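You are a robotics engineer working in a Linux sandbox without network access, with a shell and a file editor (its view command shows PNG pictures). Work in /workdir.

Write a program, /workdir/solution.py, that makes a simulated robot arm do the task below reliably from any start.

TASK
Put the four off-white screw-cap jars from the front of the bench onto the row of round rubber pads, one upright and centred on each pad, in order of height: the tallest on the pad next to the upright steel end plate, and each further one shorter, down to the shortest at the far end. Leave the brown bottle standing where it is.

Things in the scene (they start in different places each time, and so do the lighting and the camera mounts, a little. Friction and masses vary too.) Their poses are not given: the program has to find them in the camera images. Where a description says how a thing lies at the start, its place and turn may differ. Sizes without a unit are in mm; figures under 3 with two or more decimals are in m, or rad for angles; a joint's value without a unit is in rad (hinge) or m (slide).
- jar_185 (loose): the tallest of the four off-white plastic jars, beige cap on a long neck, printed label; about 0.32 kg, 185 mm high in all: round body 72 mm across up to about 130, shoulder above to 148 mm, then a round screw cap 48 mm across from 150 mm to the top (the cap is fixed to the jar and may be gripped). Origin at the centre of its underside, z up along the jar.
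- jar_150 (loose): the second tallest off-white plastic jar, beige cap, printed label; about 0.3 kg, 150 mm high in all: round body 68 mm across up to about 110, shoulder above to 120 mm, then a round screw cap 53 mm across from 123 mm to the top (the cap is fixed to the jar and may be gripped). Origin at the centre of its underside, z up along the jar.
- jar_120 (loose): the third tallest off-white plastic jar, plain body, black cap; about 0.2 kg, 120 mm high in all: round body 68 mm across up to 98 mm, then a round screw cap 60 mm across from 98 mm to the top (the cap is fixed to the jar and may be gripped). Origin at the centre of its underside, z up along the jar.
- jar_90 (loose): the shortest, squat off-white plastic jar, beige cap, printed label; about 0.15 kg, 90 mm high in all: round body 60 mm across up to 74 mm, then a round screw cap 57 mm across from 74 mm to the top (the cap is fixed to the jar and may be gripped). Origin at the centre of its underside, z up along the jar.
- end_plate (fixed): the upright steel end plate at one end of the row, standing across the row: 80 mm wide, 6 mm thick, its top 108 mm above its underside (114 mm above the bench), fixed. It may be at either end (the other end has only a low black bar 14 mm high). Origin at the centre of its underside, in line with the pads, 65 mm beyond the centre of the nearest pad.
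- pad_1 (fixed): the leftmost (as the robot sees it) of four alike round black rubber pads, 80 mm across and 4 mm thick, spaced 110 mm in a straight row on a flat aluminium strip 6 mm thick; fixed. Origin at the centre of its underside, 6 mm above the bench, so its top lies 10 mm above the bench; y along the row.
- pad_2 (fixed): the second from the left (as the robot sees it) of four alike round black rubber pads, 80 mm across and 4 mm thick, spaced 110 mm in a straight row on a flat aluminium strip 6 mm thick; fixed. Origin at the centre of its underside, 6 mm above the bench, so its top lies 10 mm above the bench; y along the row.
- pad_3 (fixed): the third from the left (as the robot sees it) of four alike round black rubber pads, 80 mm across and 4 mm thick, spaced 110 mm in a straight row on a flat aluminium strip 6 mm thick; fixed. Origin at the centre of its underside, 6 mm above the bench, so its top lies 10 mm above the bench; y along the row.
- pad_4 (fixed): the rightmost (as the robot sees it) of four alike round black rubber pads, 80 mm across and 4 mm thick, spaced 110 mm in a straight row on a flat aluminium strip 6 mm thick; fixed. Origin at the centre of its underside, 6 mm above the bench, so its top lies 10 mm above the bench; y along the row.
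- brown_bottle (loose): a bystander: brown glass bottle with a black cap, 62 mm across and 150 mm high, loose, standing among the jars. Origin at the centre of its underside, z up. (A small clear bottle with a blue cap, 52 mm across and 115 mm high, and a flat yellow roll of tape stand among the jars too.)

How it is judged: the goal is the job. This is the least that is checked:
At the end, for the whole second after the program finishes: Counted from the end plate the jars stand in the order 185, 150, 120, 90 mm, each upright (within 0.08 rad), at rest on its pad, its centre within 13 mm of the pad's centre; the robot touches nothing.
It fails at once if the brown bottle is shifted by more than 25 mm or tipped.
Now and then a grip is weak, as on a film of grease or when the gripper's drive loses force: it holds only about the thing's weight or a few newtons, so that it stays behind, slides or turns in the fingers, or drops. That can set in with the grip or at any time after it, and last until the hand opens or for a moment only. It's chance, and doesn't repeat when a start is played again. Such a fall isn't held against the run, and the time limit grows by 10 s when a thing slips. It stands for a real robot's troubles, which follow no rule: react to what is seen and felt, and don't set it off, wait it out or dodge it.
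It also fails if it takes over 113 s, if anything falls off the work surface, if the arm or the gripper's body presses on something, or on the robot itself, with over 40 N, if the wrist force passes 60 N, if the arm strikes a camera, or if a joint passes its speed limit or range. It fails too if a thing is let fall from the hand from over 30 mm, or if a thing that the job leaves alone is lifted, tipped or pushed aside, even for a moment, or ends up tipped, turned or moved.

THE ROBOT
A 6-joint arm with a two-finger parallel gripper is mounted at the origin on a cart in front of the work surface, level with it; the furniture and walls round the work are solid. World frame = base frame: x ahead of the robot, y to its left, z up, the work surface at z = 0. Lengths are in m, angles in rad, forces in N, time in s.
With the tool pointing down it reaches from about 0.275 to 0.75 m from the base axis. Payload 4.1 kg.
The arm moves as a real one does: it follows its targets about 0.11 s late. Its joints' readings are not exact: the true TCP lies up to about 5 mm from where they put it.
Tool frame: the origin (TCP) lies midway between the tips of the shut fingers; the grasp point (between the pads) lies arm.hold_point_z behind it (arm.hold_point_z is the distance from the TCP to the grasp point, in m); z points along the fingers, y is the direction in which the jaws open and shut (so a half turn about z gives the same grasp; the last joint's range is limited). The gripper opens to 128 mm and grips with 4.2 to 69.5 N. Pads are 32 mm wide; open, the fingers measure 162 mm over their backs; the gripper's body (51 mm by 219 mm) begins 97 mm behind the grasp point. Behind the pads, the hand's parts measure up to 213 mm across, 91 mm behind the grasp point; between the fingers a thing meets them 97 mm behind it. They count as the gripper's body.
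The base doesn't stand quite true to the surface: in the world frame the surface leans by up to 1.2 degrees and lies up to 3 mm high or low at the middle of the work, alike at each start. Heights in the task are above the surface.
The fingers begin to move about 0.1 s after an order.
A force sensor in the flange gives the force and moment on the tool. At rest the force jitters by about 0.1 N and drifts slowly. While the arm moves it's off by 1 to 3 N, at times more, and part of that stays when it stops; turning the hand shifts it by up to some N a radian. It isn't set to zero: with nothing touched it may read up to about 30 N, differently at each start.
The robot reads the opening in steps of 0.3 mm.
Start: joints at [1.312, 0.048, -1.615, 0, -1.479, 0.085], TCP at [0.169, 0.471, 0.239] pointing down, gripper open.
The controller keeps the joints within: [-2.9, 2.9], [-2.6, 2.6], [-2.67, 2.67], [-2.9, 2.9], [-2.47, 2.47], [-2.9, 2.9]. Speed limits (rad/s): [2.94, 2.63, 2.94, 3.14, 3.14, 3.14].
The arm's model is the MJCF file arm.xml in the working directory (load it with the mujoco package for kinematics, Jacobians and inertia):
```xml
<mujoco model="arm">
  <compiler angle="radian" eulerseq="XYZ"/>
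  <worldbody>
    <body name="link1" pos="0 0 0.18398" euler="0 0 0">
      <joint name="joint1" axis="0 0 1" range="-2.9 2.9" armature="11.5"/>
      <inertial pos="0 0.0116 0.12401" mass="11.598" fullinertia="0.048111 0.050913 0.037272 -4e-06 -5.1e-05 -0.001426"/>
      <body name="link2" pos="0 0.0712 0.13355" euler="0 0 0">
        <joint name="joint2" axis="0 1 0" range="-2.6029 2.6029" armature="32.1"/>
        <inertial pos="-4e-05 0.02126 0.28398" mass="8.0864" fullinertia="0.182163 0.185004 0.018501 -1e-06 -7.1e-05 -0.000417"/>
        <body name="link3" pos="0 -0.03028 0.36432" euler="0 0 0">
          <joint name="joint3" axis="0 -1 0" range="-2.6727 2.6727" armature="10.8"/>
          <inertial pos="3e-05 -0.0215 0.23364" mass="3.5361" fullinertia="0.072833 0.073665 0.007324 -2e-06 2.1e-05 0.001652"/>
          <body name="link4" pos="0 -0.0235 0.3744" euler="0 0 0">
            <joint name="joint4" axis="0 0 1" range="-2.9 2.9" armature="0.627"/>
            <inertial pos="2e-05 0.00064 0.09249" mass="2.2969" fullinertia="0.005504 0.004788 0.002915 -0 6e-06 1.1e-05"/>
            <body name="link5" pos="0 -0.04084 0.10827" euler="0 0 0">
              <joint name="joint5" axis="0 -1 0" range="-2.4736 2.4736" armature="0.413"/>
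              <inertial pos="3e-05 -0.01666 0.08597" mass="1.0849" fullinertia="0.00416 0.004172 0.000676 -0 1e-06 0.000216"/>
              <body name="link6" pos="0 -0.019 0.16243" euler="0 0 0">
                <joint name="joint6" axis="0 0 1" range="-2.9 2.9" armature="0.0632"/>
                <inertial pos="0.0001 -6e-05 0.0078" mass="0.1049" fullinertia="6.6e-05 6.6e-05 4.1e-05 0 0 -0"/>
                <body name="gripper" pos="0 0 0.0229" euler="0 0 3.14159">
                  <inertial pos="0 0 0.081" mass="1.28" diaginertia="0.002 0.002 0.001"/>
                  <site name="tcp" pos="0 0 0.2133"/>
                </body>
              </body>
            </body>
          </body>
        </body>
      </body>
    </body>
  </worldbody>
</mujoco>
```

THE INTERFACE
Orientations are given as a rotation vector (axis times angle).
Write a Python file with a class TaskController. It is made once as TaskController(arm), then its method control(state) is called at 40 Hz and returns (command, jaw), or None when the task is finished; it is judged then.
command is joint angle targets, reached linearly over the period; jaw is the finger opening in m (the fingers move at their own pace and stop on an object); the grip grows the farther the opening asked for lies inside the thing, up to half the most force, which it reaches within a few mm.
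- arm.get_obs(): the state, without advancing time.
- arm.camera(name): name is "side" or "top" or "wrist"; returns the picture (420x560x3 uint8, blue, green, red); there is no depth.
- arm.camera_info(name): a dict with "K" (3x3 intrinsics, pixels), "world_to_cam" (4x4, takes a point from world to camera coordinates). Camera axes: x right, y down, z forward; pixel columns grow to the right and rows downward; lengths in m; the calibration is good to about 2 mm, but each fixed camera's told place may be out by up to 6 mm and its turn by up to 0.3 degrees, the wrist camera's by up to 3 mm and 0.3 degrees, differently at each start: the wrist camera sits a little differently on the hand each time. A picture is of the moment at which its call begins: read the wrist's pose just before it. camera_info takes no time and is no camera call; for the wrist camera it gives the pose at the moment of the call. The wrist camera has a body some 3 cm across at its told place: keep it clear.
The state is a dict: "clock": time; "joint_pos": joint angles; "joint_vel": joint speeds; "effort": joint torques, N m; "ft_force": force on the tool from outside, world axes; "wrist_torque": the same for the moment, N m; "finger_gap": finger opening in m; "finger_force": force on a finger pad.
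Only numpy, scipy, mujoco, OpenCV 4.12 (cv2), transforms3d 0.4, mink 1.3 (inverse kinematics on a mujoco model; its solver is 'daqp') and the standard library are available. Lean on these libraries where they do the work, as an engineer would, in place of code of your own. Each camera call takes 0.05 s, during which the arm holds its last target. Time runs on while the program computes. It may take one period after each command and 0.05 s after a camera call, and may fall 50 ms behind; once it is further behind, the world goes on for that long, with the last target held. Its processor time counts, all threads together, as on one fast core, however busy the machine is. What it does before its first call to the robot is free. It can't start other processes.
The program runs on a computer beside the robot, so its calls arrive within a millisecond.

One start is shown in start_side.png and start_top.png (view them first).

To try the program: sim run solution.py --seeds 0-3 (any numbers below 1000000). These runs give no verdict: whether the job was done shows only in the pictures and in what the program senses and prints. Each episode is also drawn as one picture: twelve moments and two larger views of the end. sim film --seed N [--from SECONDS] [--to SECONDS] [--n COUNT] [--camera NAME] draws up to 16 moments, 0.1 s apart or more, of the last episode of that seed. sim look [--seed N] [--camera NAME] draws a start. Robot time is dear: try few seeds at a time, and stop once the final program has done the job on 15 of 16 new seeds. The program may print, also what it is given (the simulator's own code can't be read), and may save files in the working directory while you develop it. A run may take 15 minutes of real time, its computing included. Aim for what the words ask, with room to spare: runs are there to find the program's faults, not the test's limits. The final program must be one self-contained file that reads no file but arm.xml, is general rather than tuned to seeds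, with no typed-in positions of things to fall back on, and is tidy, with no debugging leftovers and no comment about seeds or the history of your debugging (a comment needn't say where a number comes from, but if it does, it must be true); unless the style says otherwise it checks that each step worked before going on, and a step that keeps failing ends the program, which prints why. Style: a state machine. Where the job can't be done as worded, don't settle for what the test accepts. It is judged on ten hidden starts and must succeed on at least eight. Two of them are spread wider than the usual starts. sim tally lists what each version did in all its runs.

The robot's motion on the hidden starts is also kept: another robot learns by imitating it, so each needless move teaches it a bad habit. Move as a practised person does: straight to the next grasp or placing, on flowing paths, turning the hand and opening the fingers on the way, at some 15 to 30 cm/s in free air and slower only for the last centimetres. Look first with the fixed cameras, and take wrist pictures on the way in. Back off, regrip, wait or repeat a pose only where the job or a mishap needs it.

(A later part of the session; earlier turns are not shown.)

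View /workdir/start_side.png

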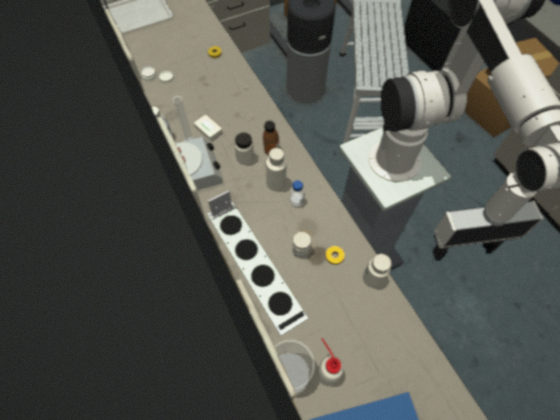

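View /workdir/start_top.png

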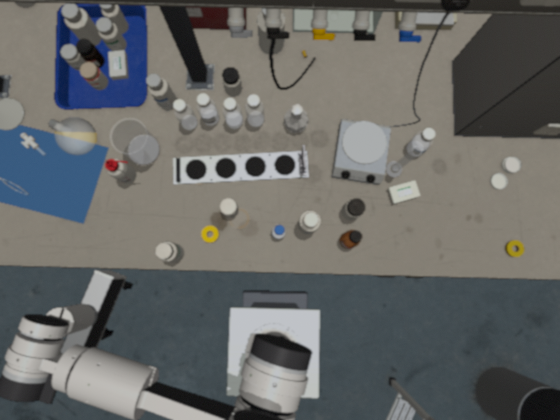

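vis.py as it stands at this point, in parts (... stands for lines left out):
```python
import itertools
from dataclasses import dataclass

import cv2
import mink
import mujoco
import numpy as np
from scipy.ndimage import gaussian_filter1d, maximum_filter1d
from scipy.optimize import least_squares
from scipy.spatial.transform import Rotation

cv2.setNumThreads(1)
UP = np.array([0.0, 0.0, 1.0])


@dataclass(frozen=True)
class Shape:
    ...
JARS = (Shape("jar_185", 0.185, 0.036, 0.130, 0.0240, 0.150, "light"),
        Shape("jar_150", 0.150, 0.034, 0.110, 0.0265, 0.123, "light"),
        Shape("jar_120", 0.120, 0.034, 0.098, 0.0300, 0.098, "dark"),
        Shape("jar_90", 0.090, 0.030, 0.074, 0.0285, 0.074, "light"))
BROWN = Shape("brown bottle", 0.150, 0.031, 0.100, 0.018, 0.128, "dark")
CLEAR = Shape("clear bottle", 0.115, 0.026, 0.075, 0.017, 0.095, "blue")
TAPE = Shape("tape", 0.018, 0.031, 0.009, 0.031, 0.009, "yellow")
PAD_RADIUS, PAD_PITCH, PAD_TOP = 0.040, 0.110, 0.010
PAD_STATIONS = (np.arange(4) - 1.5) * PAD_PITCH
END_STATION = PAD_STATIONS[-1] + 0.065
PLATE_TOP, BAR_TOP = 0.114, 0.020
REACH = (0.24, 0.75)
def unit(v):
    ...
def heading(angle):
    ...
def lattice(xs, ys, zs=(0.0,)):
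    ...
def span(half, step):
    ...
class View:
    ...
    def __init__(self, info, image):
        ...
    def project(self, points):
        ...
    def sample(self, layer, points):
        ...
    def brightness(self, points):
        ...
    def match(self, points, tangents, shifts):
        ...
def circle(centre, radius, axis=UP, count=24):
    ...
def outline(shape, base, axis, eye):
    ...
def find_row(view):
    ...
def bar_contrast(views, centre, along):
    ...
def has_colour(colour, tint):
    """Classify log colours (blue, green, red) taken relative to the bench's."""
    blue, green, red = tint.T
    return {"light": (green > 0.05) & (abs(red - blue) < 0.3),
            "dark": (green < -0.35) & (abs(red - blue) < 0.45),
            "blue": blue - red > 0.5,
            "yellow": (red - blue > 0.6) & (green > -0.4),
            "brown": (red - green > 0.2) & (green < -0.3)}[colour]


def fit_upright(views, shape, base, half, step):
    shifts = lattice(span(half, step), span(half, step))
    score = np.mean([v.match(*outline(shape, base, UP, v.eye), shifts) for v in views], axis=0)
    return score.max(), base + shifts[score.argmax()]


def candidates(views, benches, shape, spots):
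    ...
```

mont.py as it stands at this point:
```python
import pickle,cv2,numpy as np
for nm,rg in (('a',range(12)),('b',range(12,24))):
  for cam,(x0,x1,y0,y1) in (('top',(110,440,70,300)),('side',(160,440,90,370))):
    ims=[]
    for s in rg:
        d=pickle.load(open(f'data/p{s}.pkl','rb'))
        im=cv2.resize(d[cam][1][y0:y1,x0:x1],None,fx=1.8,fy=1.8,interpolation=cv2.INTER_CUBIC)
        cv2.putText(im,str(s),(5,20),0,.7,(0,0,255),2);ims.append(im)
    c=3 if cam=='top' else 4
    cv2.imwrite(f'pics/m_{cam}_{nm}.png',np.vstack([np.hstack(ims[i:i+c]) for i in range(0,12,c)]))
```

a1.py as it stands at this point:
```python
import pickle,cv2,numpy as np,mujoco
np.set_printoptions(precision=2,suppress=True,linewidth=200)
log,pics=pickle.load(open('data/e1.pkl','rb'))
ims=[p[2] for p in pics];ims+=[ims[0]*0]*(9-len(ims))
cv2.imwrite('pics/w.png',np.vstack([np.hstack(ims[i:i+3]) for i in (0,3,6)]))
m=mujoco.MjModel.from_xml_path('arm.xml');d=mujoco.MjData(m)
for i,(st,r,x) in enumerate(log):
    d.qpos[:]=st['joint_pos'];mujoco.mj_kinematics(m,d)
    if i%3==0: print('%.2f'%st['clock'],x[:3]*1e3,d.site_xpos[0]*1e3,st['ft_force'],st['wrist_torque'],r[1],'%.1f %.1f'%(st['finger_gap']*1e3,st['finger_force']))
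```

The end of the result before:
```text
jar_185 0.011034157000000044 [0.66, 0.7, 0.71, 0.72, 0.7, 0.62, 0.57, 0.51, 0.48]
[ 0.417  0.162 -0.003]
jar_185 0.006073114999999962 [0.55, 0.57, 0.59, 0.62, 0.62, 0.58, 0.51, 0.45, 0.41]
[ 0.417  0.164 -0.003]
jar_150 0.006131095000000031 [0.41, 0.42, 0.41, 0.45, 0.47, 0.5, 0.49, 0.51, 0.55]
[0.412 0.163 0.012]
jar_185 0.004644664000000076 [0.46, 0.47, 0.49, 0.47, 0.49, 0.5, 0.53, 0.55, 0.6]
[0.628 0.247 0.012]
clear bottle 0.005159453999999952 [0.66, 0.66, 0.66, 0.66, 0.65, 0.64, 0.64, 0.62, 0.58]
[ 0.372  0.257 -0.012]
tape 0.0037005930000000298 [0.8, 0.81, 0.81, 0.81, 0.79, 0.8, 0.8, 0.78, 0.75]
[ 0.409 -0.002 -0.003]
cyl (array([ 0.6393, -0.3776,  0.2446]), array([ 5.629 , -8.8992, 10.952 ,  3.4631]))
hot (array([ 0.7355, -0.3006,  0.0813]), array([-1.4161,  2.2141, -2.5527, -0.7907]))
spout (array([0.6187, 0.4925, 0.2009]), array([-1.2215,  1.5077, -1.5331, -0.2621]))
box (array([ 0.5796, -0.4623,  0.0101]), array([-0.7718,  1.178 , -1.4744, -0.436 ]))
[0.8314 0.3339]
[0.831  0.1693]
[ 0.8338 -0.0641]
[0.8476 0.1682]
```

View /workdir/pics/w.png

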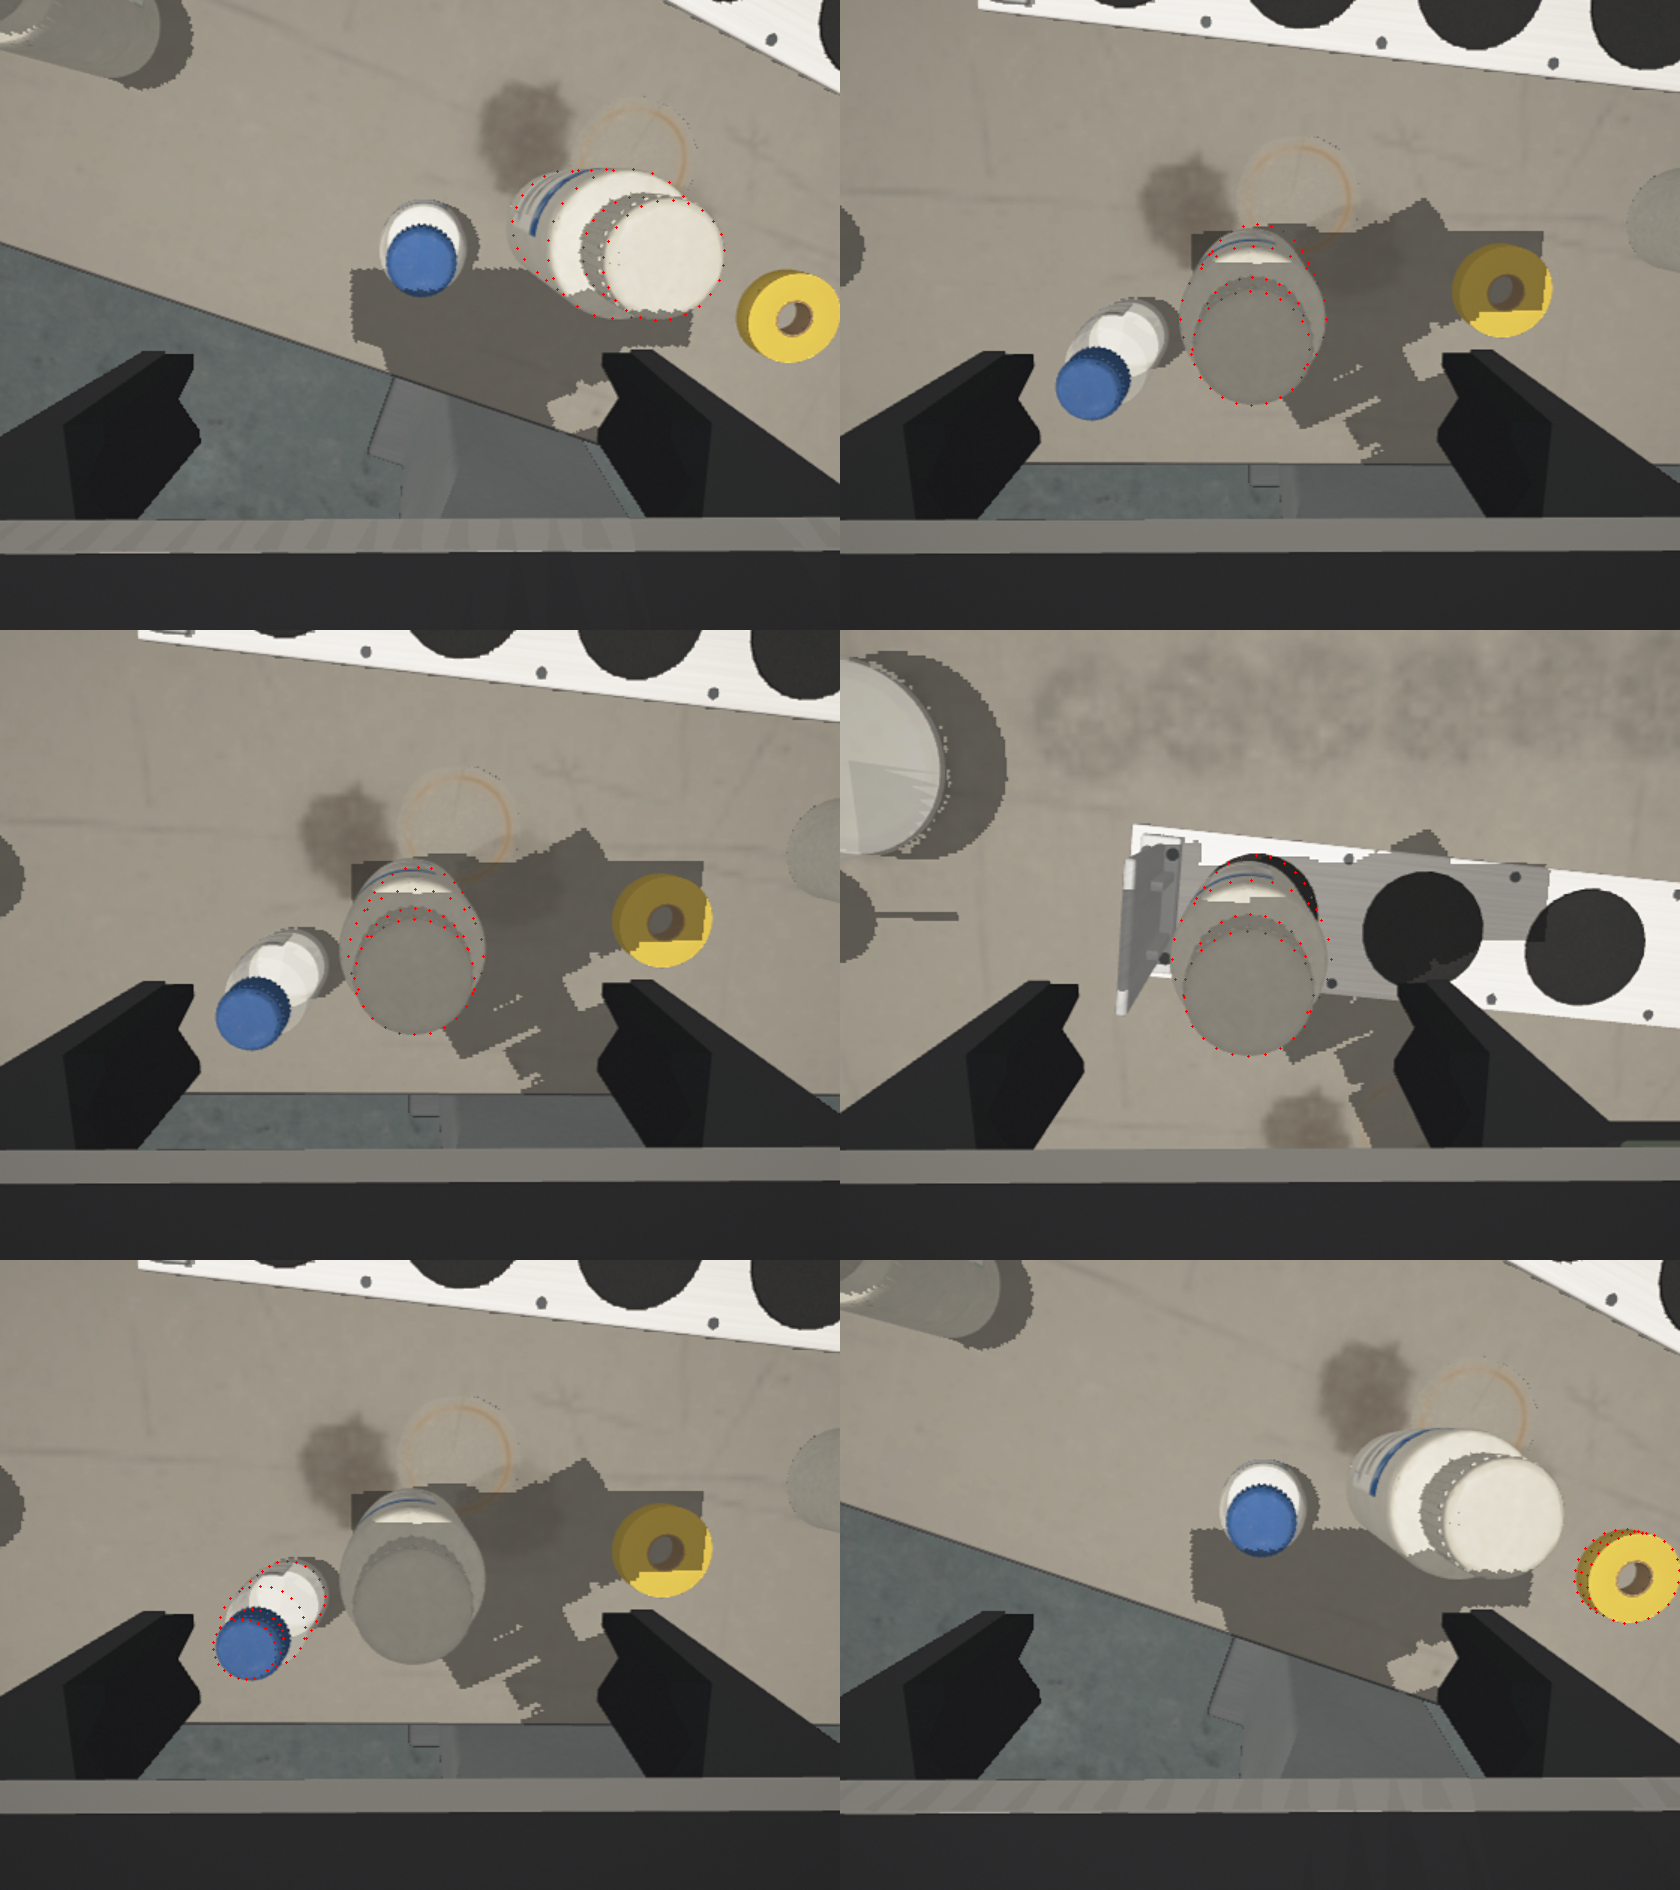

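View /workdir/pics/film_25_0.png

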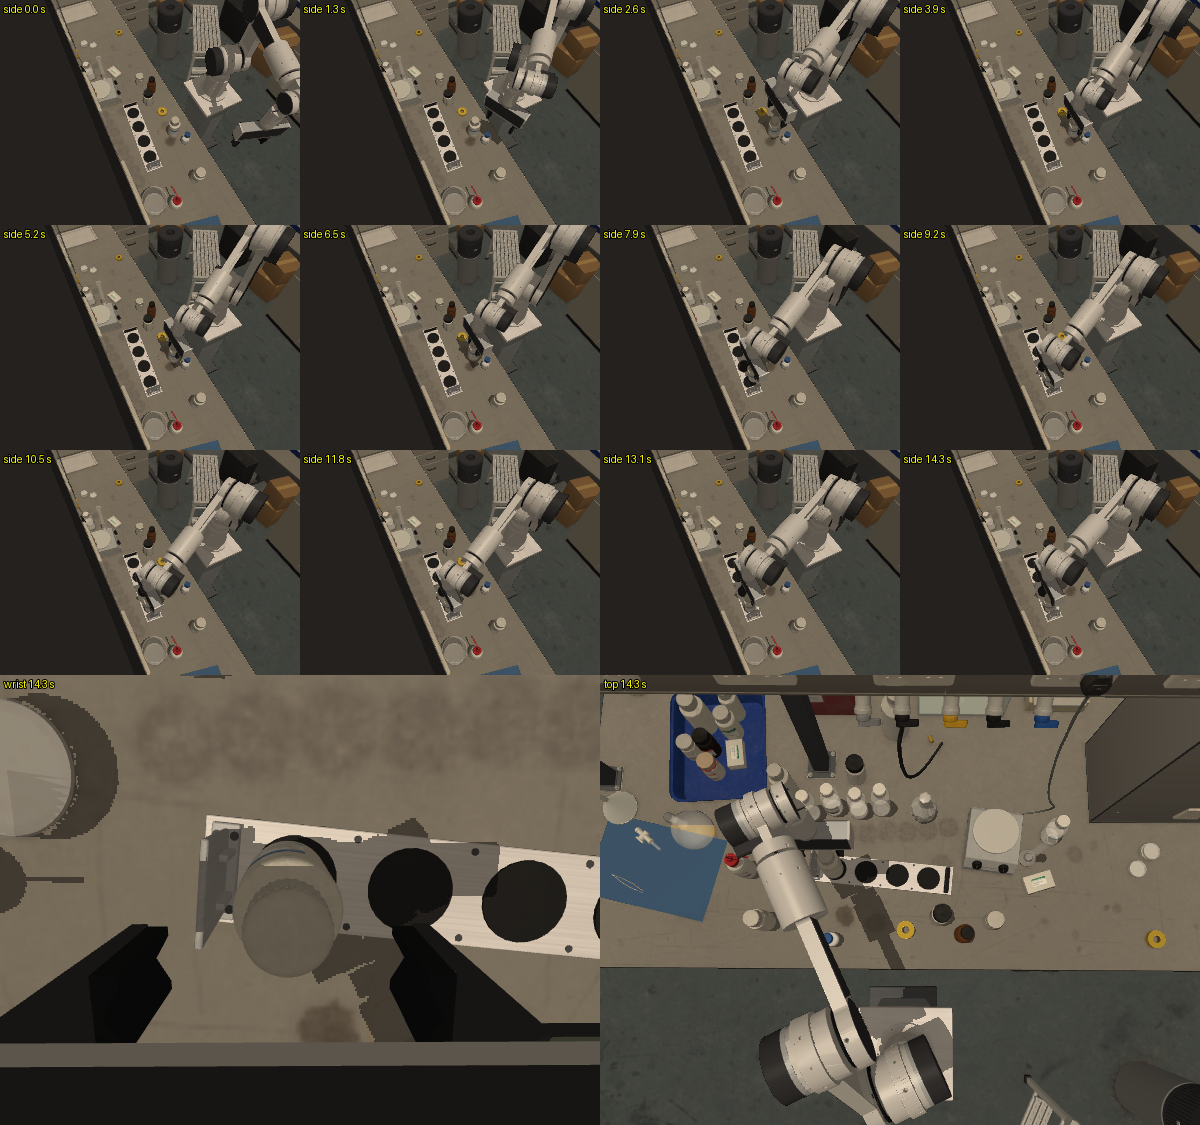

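```bash
cd /workdir; python - <<'E'
v=open('vis.py').read()
v=v[:v.index('def fit_upright')]
v=v.replace('''from scipy.ndimage import gaussian_filter1d, maximum_filter1d
from scipy.optimize import least_squares
''','''from scipy.ndimage import convolve1d
from scipy.spatial import ConvexHull, cKDTree
''').replace('import itertools\n','import functools\nimport itertools\nfrom collections import deque\n')
v=v.replace('''(green > -0.4),
            "brown": (red - green > 0.2) & (green < -0.3)}''','(green > -0.4)}')
open('solution.py','w').write(v+'''
@dataclass(eq=False)
class Thing:
    shape: Shape
    base: np.ndarray
    axis: np.ndarray

    def spheres(self):
        """Rows of (x, y, z, radius) that fill the thing."""
        r = self.shape.radius
        along = np.linspace(min(r, self.shape.height - r), self.shape.height - r, 5)
        return np.c_[self.base + along[:, None] * self.axis, np.full(5, r)]

    def posts(self):
        """Rows of (x, y, top, radius): upright cylinders that cover the thing."""
        s = self.spheres()
        s[:, 2] += s[:, 3]
        return s[-1:] if self.axis[2] > 0.99 else s


def best_shift(views, shape, base, axis, shifts):
    score = np.mean([v.match(*outline(shape, base, axis, v.eye), shifts) for v in views], axis=0)
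    return score.max(), Thing(shape, base + shifts[score.argmax()], axis)


def standing_candidates(views, bench, shape, spots):
    """The likeliest places among spots for the shape to stand, as (score, thing)."""
    top = views[0]
    for offset in circle(shape.height * UP, 0.65 * shape.cap_radius, count=5)[0]:
        if len(spots):
            spots = spots[has_colour(shape.cap_colour, top.sample(top.log, spots + offset) - bench)]
    found = []
    while len(spots):
        near = np.linalg.norm(spots - spots[0], axis=1) < 0.08
        found.append(best_shift(views, shape, spots[0], UP, spots[near] - spots[0]))
        spots = spots[~near]
    found.sort(key=lambda f: -f[0])
    fine = lattice(span(0.004, 0.001), span(0.004, 0.001))
    return [best_shift(views, shape, thing.base, UP, fine) for score, thing in found[:5] if score > 0.3]


class Scene:
    """What the fixed cameras show of the bench."""

    def __init__(self, top, side):
        pads, contrast = find_row(top)
        if contrast < 0.3:
            raise Setback("the row of pads is not to be seen")
        self.side_offset = (pads - find_row(side)[0]).mean(axis=0)
        if np.linalg.norm(self.side_offset) > 0.035:
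            self.side_offset = np.zeros(3)
        side.eye += self.side_offset
        views = top, side
        centre, along = pads.mean(axis=0), unit(pads[-1] - pads[0])
        right, left = (bar_contrast(views, centre + end * along, along) for end in (-END_STATION, END_STATION))
        self.pads = pads if left > right else pads[::-1].copy()

        spots = lattice(np.arange(0.15, REACH[1], 0.004), span(REACH[1], 0.004))
        reach = np.linalg.norm(spots, axis=1)
        behind = (spots - centre) @ np.cross(along, UP)
        spots = spots[(reach > REACH[0]) & (reach < REACH[1]) & (behind < 0.15) & ~self.on_strip(spots, 0.02)]
        self.bench = np.median(top.sample(top.log, spots), axis=0)
        options = [standing_candidates(views, self.bench, s, spots) for s in (*JARS, BROWN)]
        options += [standing_candidates(views, self.bench, s, spots)[:1] for s in (CLEAR, TAPE)]
        if not all(options[:5]):
            raise Setback("a jar or the brown bottle is not to be seen")
        picks = sorted(itertools.product(*filter(None, options)), key=lambda pick: -sum(score for score, _ in pick))
        for pick in picks:
            self.things = [thing for _, thing in pick]
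            if all(np.linalg.norm(a.base - b.base) > 0.055 for a, b in itertools.combinations(self.things, 2)):
                break
        else:
            raise Setback("the jars cannot be told apart")
        self.jars = self.things[:4]
        self.clutter = self.find_clutter(views, spots)

    def on_strip(self, points, margin):
        along = unit(self.pads[-1] - self.pads[0])
        local = (points - self.pads.mean(axis=0)) @ np.c_[along, np.cross(UP, along)]
        return (abs(local) < np.array([END_STATION + 0.02, PAD_RADIUS + 0.012]) + margin).all(axis=-1)

    def find_clutter(self, views, spots):
        """Points above the bench that neither view shows to be empty: the other laboratory ware."""
        points = lattice(np.arange(0.35, 0.92, 0.01), span(0.75, 0.01), np.arange(0.06, 0.27, 0.02))
        for view in views:
            tint = view.log - np.median(view.sample(view.log, spots[::10]), axis=0)
            tint -= cv2.medianBlur(np.clip(128 + 400 * tint, 88, 168).astype(np.uint8), 41) / np.float32(400) - 0.32
            seen = view.sample(tint, points)
            points = points[(seen.max(axis=1) > 0.1) | (seen.min(axis=1) < -0.75)]
        known = np.vstack([t.spheres() for t in self.things]) + [0, 0, 0, 0.025]
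        eye = views[0].eye
        backdrop = eye + (points - eye) * eye[2] / (eye[2] - points[:, 2:])
        return cKDTree(points[in_sight(eye, points, known) & ~self.on_strip(backdrop, 0.025)])

    def pad_of(self, jar):
        return self.pads[self.jars.index(jar)]

    def posts(self, things):
        """The given things, the end plate and the bar, as upright cylinders."""
        centre, along = self.pads.mean(axis=0), unit(self.pads[-1] - self.pads[0])
        across = span(0.036, 0.018)[:, None] * np.cross(UP, along)
        ends = [np.c_[centre + station * along + across + (top - PAD_TOP) * UP, np.full(len(across), 0.008)]
                for station, top in ((-END_STATION, PLATE_TOP), (END_STATION, BAR_TOP))]
        return np.vstack(ends + [t.posts() for t in things])

    def posts_without(self, jar):
        return self.posts([t for t in self.things if t is not jar])

    def clutter_cost(self, spheres):
        distance = self.clutter.query(spheres[..., :3], distance_upper_bound=0.07)[0]
        return np.maximum(0.03 + spheres[..., 3] - distance, 0).max(axis=-1) / 0.03


class Setback(Exception):
    """A step did not work out."""


def in_sight(eye, points, spheres):
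    """Which points are not hidden from the eye by any of the spheres."""
    rays, centres = points - eye, spheres[:, :3] - eye
    share = np.clip(rays @ centres.T / (rays ** 2).sum(axis=1, keepdims=True), 0, 1)
    miss = (centres ** 2).sum(axis=1) - 2 * share * (rays @ centres.T) + share ** 2 * (rays ** 2).sum(axis=1, keepdims=True)
    return (miss > spheres[:, 3] ** 2).all(axis=1)


def refine(view, points, tangents, half):
    """Match score and the shift that lays an outline on a close picture."""
    shifts = lattice(span(half, 0.0015), span(half, 0.0015))
    shift = shifts[view.match(points, tangents, shifts).argmax()]
    sight = points.mean(axis=0) + shift - view.eye
    shifts = lattice(span(0.003, 0.001), span(0.003, 0.001), span(0.010, 0.002))
    shifts = shift + shifts @ np.array([[1, 0, 0], [0, 1, 0], sight / sight[2]])
    score = view.match(points, tangents, shifts)
    return score.max(), np.average(shifts, axis=0, weights=np.exp((score - score.max()) / 0.02))


# A pose is (x, y, z, yaw, tilt, jaw)
PERIOD = 0.025
YAW, TILT, JAW = 3, 4, 5
FREE_SPEED, CARRY_SPEED, NEAR_SPEED, TOUCH_SPEED, TURN_SPEED = 0.28, 0.22, 0.12, 0.018, 1.4
JAW_MAX = 0.128
CAMERA_ON_HAND = (0.068, 0.010, -0.182)


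def orientation(poses):
    angles = np.stack([poses[..., YAW], -poses[..., TILT], np.full_like(poses[..., YAW], np.pi)], axis=-1)
    return Rotation.from_euler("ZYX", angles.reshape(-1, 3)).as_matrix().reshape(*poses.shape[:-1], 3, 3)


def hand_spheres(jaw):
    """Rows of (x, y, z, radius) about the grasp point that fill the fingers, the body and the camera."""
    fingers = [(0, side * (jaw / 2 + out), z, r) for side in (-1, 1)
               for out, z, r in ((0.006, -0.005, 0.017), (0.012, -0.035, 0.018), (0.02, -0.065, 0.02))]
    body = [(0, y, -0.12, 0.03) for y in span(0.087, 0.029)]
    return np.array(fingers + body + [(0, 0, -0.19, 0.05), (*CAMERA_ON_HAND, 0.025)])


def placed(spheres, poses):
    """Hand-frame spheres in the world, for each pose."""
    centres = poses[..., None, :3] + spheres[:, :3] @ orientation(poses).swapaxes(-1, -2)
    return np.concatenate([centres, np.broadcast_to(spheres[:, 3:], (*centres.shape[:-1], 1))], axis=-1)


def side_gaps(spheres, posts):
    s = spheres[..., None, :]
    return np.sqrt((s[..., 0] - posts[:, 0]) ** 2 + (s[..., 1] - posts[:, 1]) ** 2) - s[..., 3] - posts[:, 3]


def clearance(spheres, posts):
    radius = spheres[..., 3:]
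    aside, above = side_gaps(spheres, posts) + radius, spheres[..., 2:3] - posts[:, 2]
    return (np.hypot(np.maximum(aside, 0), np.maximum(above, 0)) - radius).min(axis=(-1, -2))


def upright_poses(scene, point, jaw, posts):
    """Poses of the downward hand round a point, and what each costs for being cramped."""
    yaws = np.arctan2(point[1], point[0]) + span(2.5, 0.1)
    poses = np.array([[*point, yaw, 0, jaw] for yaw in yaws])
    spheres = placed(hand_spheres(jaw), poses)
    return poses, 12 * np.maximum(1 - clearance(spheres, posts) / 0.03, 0) ** 2 + 1.5 * scene.clutter_cost(spheres)


def route(scene, start, goal, spheres, posts, floor, height_cost):
    """A short way between two poses that passes round or over the posts: (cost, waypoints)."""
    s = np.linspace(0, 1, 21)[:, None]
    way = goal - start
    sideways = np.r_[-way[1], way[0], 0, 0, 0, 0] / max(np.hypot(*way[:2]), 0.1)
    bends = lattice(*2 * [span(0.24, 0.06) if height_cost else span(0.1, 0.1)])[:, :2]
    paths = start + s * way + (bends @ np.c_[3 * s * (1 - s) ** 2, 3 * s ** 2 * (1 - s)].T)[..., None] * sideways
    paths[..., 2] = 0
    swept = placed(spheres, paths)
    gaps = side_gaps(swept, posts)
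    over = posts[:, 2] + 0.025 + (swept[..., 3] - swept[..., 2])[..., None]
    margin = np.clip(np.minimum(gaps[0, 0], gaps[0, -1]) - 0.003, 0.015, 0.03) if height_cost else 0.03
    paths[..., 2] = np.maximum(np.where(gaps < margin, over, 0).max(axis=(-1, -2)), floor[0] + s[:, 0] * (floor[1] - floor[0]))
    swept[..., 2] += paths[..., 2:3]
    reach = np.hypot(paths[..., 0], paths[..., 1])
    cost = (np.linalg.norm(np.diff(paths[..., :2], axis=1), axis=-1).sum(axis=1)
            + (0.5 + height_cost) * (paths[..., 2].max(axis=1) - max(floor))
            + 10 * np.maximum(abs(reach - 0.525) - 0.215, 0).max(axis=1))
    cost += 0.3 * scene.clutter_cost(swept[:, 2:-2:2, ::2]).max(axis=1)
    path = paths[cost.argmin()]
    hull = ConvexHull(np.r_[np.c_[s, path[:, 2]], [[0, -1], [1, -1]]]).vertices
    hull = np.sort(hull[hull < len(s)])
    path[:, 2] = np.interp(s[:, 0], s[hull, 0], path[hull, 2])
    return cost.min(), path


def timed(waypoints, speeds):
    """One pose per period along the waypoints, with the corners and the ends rounded off."""
    waypoints = np.array(waypoints)
    steps = np.diff(waypoints, axis=0)
    spent = np.maximum(np.linalg.norm(steps[:, :3], axis=1) / speeds, np.linalg.norm(steps[:, YAW:JAW], axis=1) / TURN_SPEED)
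    times = np.r_[0, np.cumsum(spent + 1e-6)]
    window = np.hanning(25)[1:-1]
    ticks = np.arange(-9, times[-1] / PERIOD + 12) * PERIOD
    poses = np.column_stack([np.interp(ticks, times, column) for column in waypoints.T])
    return convolve1d(poses, window / window.sum(), axis=0, mode="nearest")


def raised(pose, height):
    return pose + [0, 0, height, 0, 0, 0]


def steer(path, shift):
    """The path, easing over by shift."""
    share = np.minimum(np.arange(1, len(path) + 1) / min(len(path), 16), 1)
    return path + np.outer(share ** 2 * (3 - 2 * share), np.r_[shift, 0, 0, 0])


def grip_height(jar):
    return jar.shape.body_top - 0.016


def opening(jar):
    return 2 * jar.shape.radius + 0.032


class Kinematics:
    def __init__(self, hold_point_z):
        self.model = mujoco.MjModel.from_xml_path("arm.xml")
        self.configuration = mink.Configuration(self.model)
        self.task = mink.FrameTask("tcp", "site", position_cost=1.0, orientation_cost=0.3)
        self.limits = [mink.ConfigurationLimit(self.model, min_distance_from_limits=0.04)]
        self.hold_point_z = hold_point_z

    def frame(self, joints):
        """Grasp point and orientation of the hand."""
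        self.configuration.update(joints)
        tcp = self.configuration.get_transform_frame_to_world("tcp", "site").as_matrix()
        return tcp[:3, 3] - self.hold_point_z * tcp[:3, 2], tcp[:3, :3]

    def solve(self, pose, joints, rounds=2):
        R = orientation(pose)
        self.task.set_target(mink.SE3.from_rotation_and_translation(mink.SO3.from_matrix(R), pose[:3] + self.hold_point_z * R[:, 2]))
        self.configuration.update(joints)
        for _ in range(rounds):
            step = mink.solve_ik(self.configuration, [self.task], 1.0, "daqp", damping=1e-5, limits=self.limits)
            self.configuration.integrate_inplace(step, 1.0)
        return self.configuration.q


class TaskController:
    def __init__(self, arm):
        self.arm = arm
        self.kinematics = Kinematics(arm.hold_point_z)
        self.forces = deque(maxlen=20)
        self.done = []
        self.machine = self.run()

    def control(self, state):
        self.state = state
        self.forces.append(state["ft_force"])
        pose = next(self.machine, None)
        if pose is None:
            return None
        self.pose = pose
        self.joints = self.kinematics.solve(pose, self.joints)
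        return self.joints, float(pose[JAW])

    def run(self):
        self.joints = np.array(self.state["joint_pos"])
        point, R = self.kinematics.frame(self.joints)
        self.pose = np.array([*point, np.arctan2(R[1, 0], R[0, 0]), 0, JAW_MAX])
        step = self.survey
        while step:
            try:
                step = yield from step()
            except Setback as setback:
                print(f"{self.state['clock']:.2f} {step.__name__}: {setback}")
                for _ in range(4):
                    self.look("wrist")
                    yield from 10 * [self.pose]
                self.look("top"), self.look("side")
                return

    def look(self, camera):
        return View(self.arm.camera_info(camera), self.arm.camera(camera))

    def push(self):
        return self.forces[-1] - np.median(self.forces, axis=0)

    def check_grip(self):
        if abs(self.state["finger_gap"] - self.grip_gap) > 0.002:
            raise Setback("the jar slipped")

    def survey(self):
        self.scene = Scene(self.look("top"), self.look("side"))
        self.order = self.plan_order()
        yield self.pose
        return self.reach

    def plan_order(self):
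        scene = self.scene

        @functools.cache
        def move_cost(jar, moved):
            posts = scene.posts([Thing(t.shape, scene.pad_of(t), UP) if t in moved else t for t in scene.things if t is not jar])
            start, goal = (np.r_[p, 0, 0, 0] for p in (jar.base, scene.pad_of(jar)))
            foot = np.array([[0, 0, -jar.shape.radius, jar.shape.radius]])
            cramped = upright_poses(scene, jar.base + grip_height(jar) * UP, opening(jar), posts)[1].min()
            return route(scene, start, goal, foot, posts, (0.03, 0.03), 4)[0] + 0.2 * cramped

        def cost(order):
            starts = [self.pose[:3]] + [scene.pad_of(jar) for jar in order]
            return sum(np.linalg.norm((jar.base - starts[i])[:2]) + move_cost(jar, frozenset(order[:i])) for i, jar in enumerate(order))

        return list(min(itertools.permutations(scene.jars), key=cost))

    def sighted(self, eye, R, K, points, blockers):
        p = (points - eye) @ R @ K.T
        framed = (abs(p[:, :2] / p[:, 2:] - K[:2, 2]) < 0.95 * K[:2, 2]).all(axis=1)
        return framed & in_sight(eye, points, blockers)

    def hand_now(self, spheres):
        point, R = self.kinematics.frame(self.state["joint_pos"])
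        return np.c_[point + spheres[:, :3] @ R.T, spheres[:, 3]]

    def measure(self, jar, half):
        view = self.look("wrist")
        points, tangents = outline(jar.shape, jar.base, jar.axis, view.eye)
        shows = self.sighted(view.eye, view.R, view.K, points, self.hand_now(hand_spheres(self.state["finger_gap"])[:-2]))
        score, shift = refine(view, points[shows], tangents[shows], half)
        print(f"{self.state['clock']:.2f}", jar.shape.name, jar.base.round(3), shows.mean().round(2), round(score, 2), (shift * 1e3).round(1))
        if score < 0.3:
            raise Setback("the jar is not where it should be")
        return shift

    def reach(self):
        scene = self.scene
        jar = self.jar = self.order[0]
        posts = scene.posts_without(jar)
        picks, pick_cost = upright_poses(scene, jar.base + grip_height(jar) * UP, opening(jar), posts)
        puts, put_cost = upright_poses(scene, scene.pad_of(jar) + grip_height(jar) * UP, opening(jar), posts)
        cost = (pick_cost + 0.4 * abs(picks[:, YAW] - self.pose[YAW]))[:, None] + put_cost + 0.6 * abs(picks[:, YAW, None] - puts[:, YAW])
        i, j = np.unravel_index(cost.argmin(), cost.shape)
        goal, self.put_yaw = picks[i], puts[j, YAW]
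        print("yaws", goal[YAW].round(2), self.put_yaw.round(2), pick_cost[i].round(2), put_cost[j].round(2))
        hover = jar.base[2] + jar.shape.height + 0.06
        leave = self.done[-1].posts()[0, 2] + 0.05 if self.done else self.pose[2]
        way = route(scene, self.pose, goal, hand_spheres(max(goal[JAW], self.pose[JAW])), scene.posts(scene.things), (leave, hover), 0)[1]
        path = timed([self.pose, *way, raised(goal, 0.03), goal], [FREE_SPEED] * len(way) + [0.18, NEAR_SPEED])
        if self.done:
            clear = np.argmax(path[:, 2] > leave - 0.02)
            yield from path[:clear]
            self.measure(self.done[-1], 0.015)
            path = path[clear:]
        above = np.argmax((np.linalg.norm(path[:, :2] - goal[:2], axis=1) < 0.012) & (path[:, 2] < hover + 0.03))
        yield from path[:above]
        shift = self.measure(jar, 0.024)
        jar.base = jar.base + shift
        yield from steer(path[above:], shift)
        return self.grip

    def grip(self):
        jar = self.jar
        pose = np.r_[self.pose[:JAW], 2 * jar.shape.cap_radius - 0.012]
        gaps = deque(maxlen=3)
        for _ in range(60):
            yield pose
            gaps.append(self.state["finger_gap"])
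            if self.state["finger_force"] > 1 and np.ptp(gaps) < 0.0004:
                break
        self.grip_gap = gaps[-1]
        print("grip", self.grip_gap, self.state["finger_force"])
        if abs(self.grip_gap - 2 * jar.shape.radius) > 0.005:
            raise Setback("the fingers did not close on the jar")
        return self.carry

    def carry(self):
        scene, jar = self.scene, self.jar
        start, pad = self.pose, scene.pad_of(jar)
        held = jar.spheres()
        held[:, :3] = (held[:, :3] - start[:3]) @ orientation(start)
        spheres = np.vstack([held, hand_spheres(self.grip_gap)])
        goal = np.r_[pad + grip_height(jar) * UP, self.put_yaw, 0, start[JAW]]
        way = route(scene, start, goal, spheres, scene.posts_without(jar), (start[2] + 0.035, goal[2] + 0.025), 4)[1]
        print("carry height", (way[:, 2].max() - start[2]).round(3))
        path = timed([start, *way, raised(goal, 0.025), raised(goal, 0.008), raised(goal, -0.02)],
                     [NEAR_SPEED] + [CARRY_SPEED] * len(way) + [0.07, TOUCH_SPEED])
        points, tangents = (np.vstack(p) for p in zip(*[circle(p, PAD_RADIUS, count=36) for p in scene.pads if np.linalg.norm(p - pad) < 0.15]))
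        others = np.vstack([t.spheres() for t in scene.things if t is not jar])
        K = np.array(self.arm.camera_info("wrist")["K"])
        left = np.linalg.norm(path[:, :2] - goal[:2], axis=1)
        moments = np.flatnonzero((left < 0.2) & (left > 0.02))[::3]
        def blockers(hand):
            return np.vstack([hand, others]) + [0, 0, 0, 0.006]
        mount = self.kinematics.frame(self.state["joint_pos"])[1].T @ np.array(self.arm.camera_info("wrist")["world_to_cam"])[:3, :3].T
        def worth(i):
            pose = path[max(i - 4, 0)]
            R = orientation(pose)
            return self.sighted(pose[:3] + R @ CAMERA_ON_HAND, R @ mount, K, points, blockers(placed(spheres[:-2], pose))).sum() - 100 * left[i]
        moment = max(moments, key=worth)
        for pose in path[:moment]:
            self.check_grip()
            yield pose
        view = self.look("wrist")
        shows = self.sighted(view.eye, view.R, K, points, blockers(self.hand_now(spheres[:-2])))
        shift = np.zeros(3)
        if shows.sum() > 10:
            score, shift = refine(view, points[shows], tangents[shows], 0.021)
            print("pads", shows.sum(), left[moment].round(3), round(score, 2), (shift * 1e3).round(1))
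        scene.pads += shift
        for pose in steer(path[moment:], shift):
            self.check_grip()
            if self.push()[2] > 6:
                break
            yield pose
        else:
            raise Setback("no touch")
        point = self.kinematics.frame(self.state["joint_pos"])[0]
        print("touch", ((point - goal[:3] - shift) * 1e3).round(1))
        jar.base = scene.pad_of(jar).copy()
        pose = np.r_[self.pose[:2], point[2], self.pose[YAW], 0, opening(jar)]
        while self.state["finger_gap"] < opening(jar) - 0.015:
            yield pose
        self.done.append(self.order.pop(0))
        return self.reach if self.order else self.withdraw

    def withdraw(self):
        yield from timed([self.pose, raised(self.pose, self.jar.posts()[0, 2] + 0.05 - self.pose[2])], FREE_SPEED)
        self.measure(self.jar, 0.015)
''')
E
sed -i 's/^REACH = .*/REACH = (0.27, 0.80)/' solution.py
cat > wrap.txt <<'E'

import pickle as _p, time as _t
class _Arm:
    def __init__(s,a): s.a=a; s.hold_point_z=a.hold_point_z; s.pics=[]
    def get_obs(s): return s.a.get_obs()
    def camera_info(s,n): return s.a.camera_info(n)
    def camera(s,n):
        o=s.a.get_obs();i=s.a.camera_info(n);im=s.a.camera(n);s.pics.append((n,o,i,im));return im
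_TC=TaskController
class TaskController(_TC):
    def __init__(s,arm): _TC.__init__(s,_Arm(arm)); s._log=[]; s._fn='/workdir/data/r_%d.pkl'%_t.time_ns(); print('LOG',s._fn); s._f=open(s._fn,'wb'); s._ff=0
    def control(s,st):
        r=_TC.control(s,st)
        _p.dump((st,s.pose.copy(),s.arm.pics),s._f); s._f.flush(); s.arm.pics=[]
        return r
E
cat > dev.sh <<'E'
#!/bin/bash
# usage: dev.sh seeds [extra]
cat solution.py wrap.txt $2 > dev.py
sim run dev.py --seeds $1 > last.log
python - <<'P'
import re,os
t=open('last.log').read()
for s,f in re.findall(r'seed (\d+):.*?(/workdir/data/r_\d+.pkl)',t,re.S): os.rename(f,'data/run%s.pkl'%s)
P
cat last.log >> all.log; grep -v "LOG\|printed:" last.log | sed 's/peaks (.*limit)//'
E
chmod +x dev.sh
cat > t3.py <<'E'
from solution import *
import pickle,time
ims=[]
for s in range(24):
    d=pickle.load(open(f'data/p{s}.pkl','rb'));t0=time.process_time()
    top=View(*d['top']);sc=Scene(top,View(*d['side']));print(s,round(time.process_time()-t0,2),sc.clutter.n,end='; ')
    im=cv2.resize(d['top'][1],None,fx=1.6,fy=1.6,interpolation=cv2.INTER_CUBIC)
    P=lambda p:tuple(((top.project(p)+.5)*1.6).astype(int))
    for p in sc.clutter.data[np.argsort(sc.clutter.data[:,2])]: cv2.circle(im,P(p),0,(255,0,0) if p[2]<.15 else (0,0,255),-1)
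    for t in sc.things: cv2.putText(im,t.shape.name[-3:],P(t.base),0,.45,(0,255,0),1)
    cv2.circle(im,P(sc.pads[0]),5,(0,255,0),-1)
    ims.append(im[130:450,140:740])
cv2.imwrite('pics/w.png',np.vstack([np.hstack(ims[i:i+4]) for i in range(0,24,4)]))
E
OMP_NUM_THREADS=1 python t3.py
```

View /workdir/pics/w.png

```text
0 0.42 5412; 1 0.39 6204; 2 0.43 6209; 3 0.45 5865; 4 0.47 6369; 5 0.46 10001; 6 0.46 5601; 7 0.46 5317; 8 0.38 7708; 9 0.45 6032; 10 0.32 4918; 11 0.3 5947; 12 0.43 6076; 13 0.38 5219; 14 0.41 6836; 15 0.42 8019; 16 0.41 7045; 17 0.34 6071; 18 0.43 6175; 19 0.36 5418; 20 0.4 7671; 21 0.43 5917; 22 0.46 5609; 23 0.59 8033;
```

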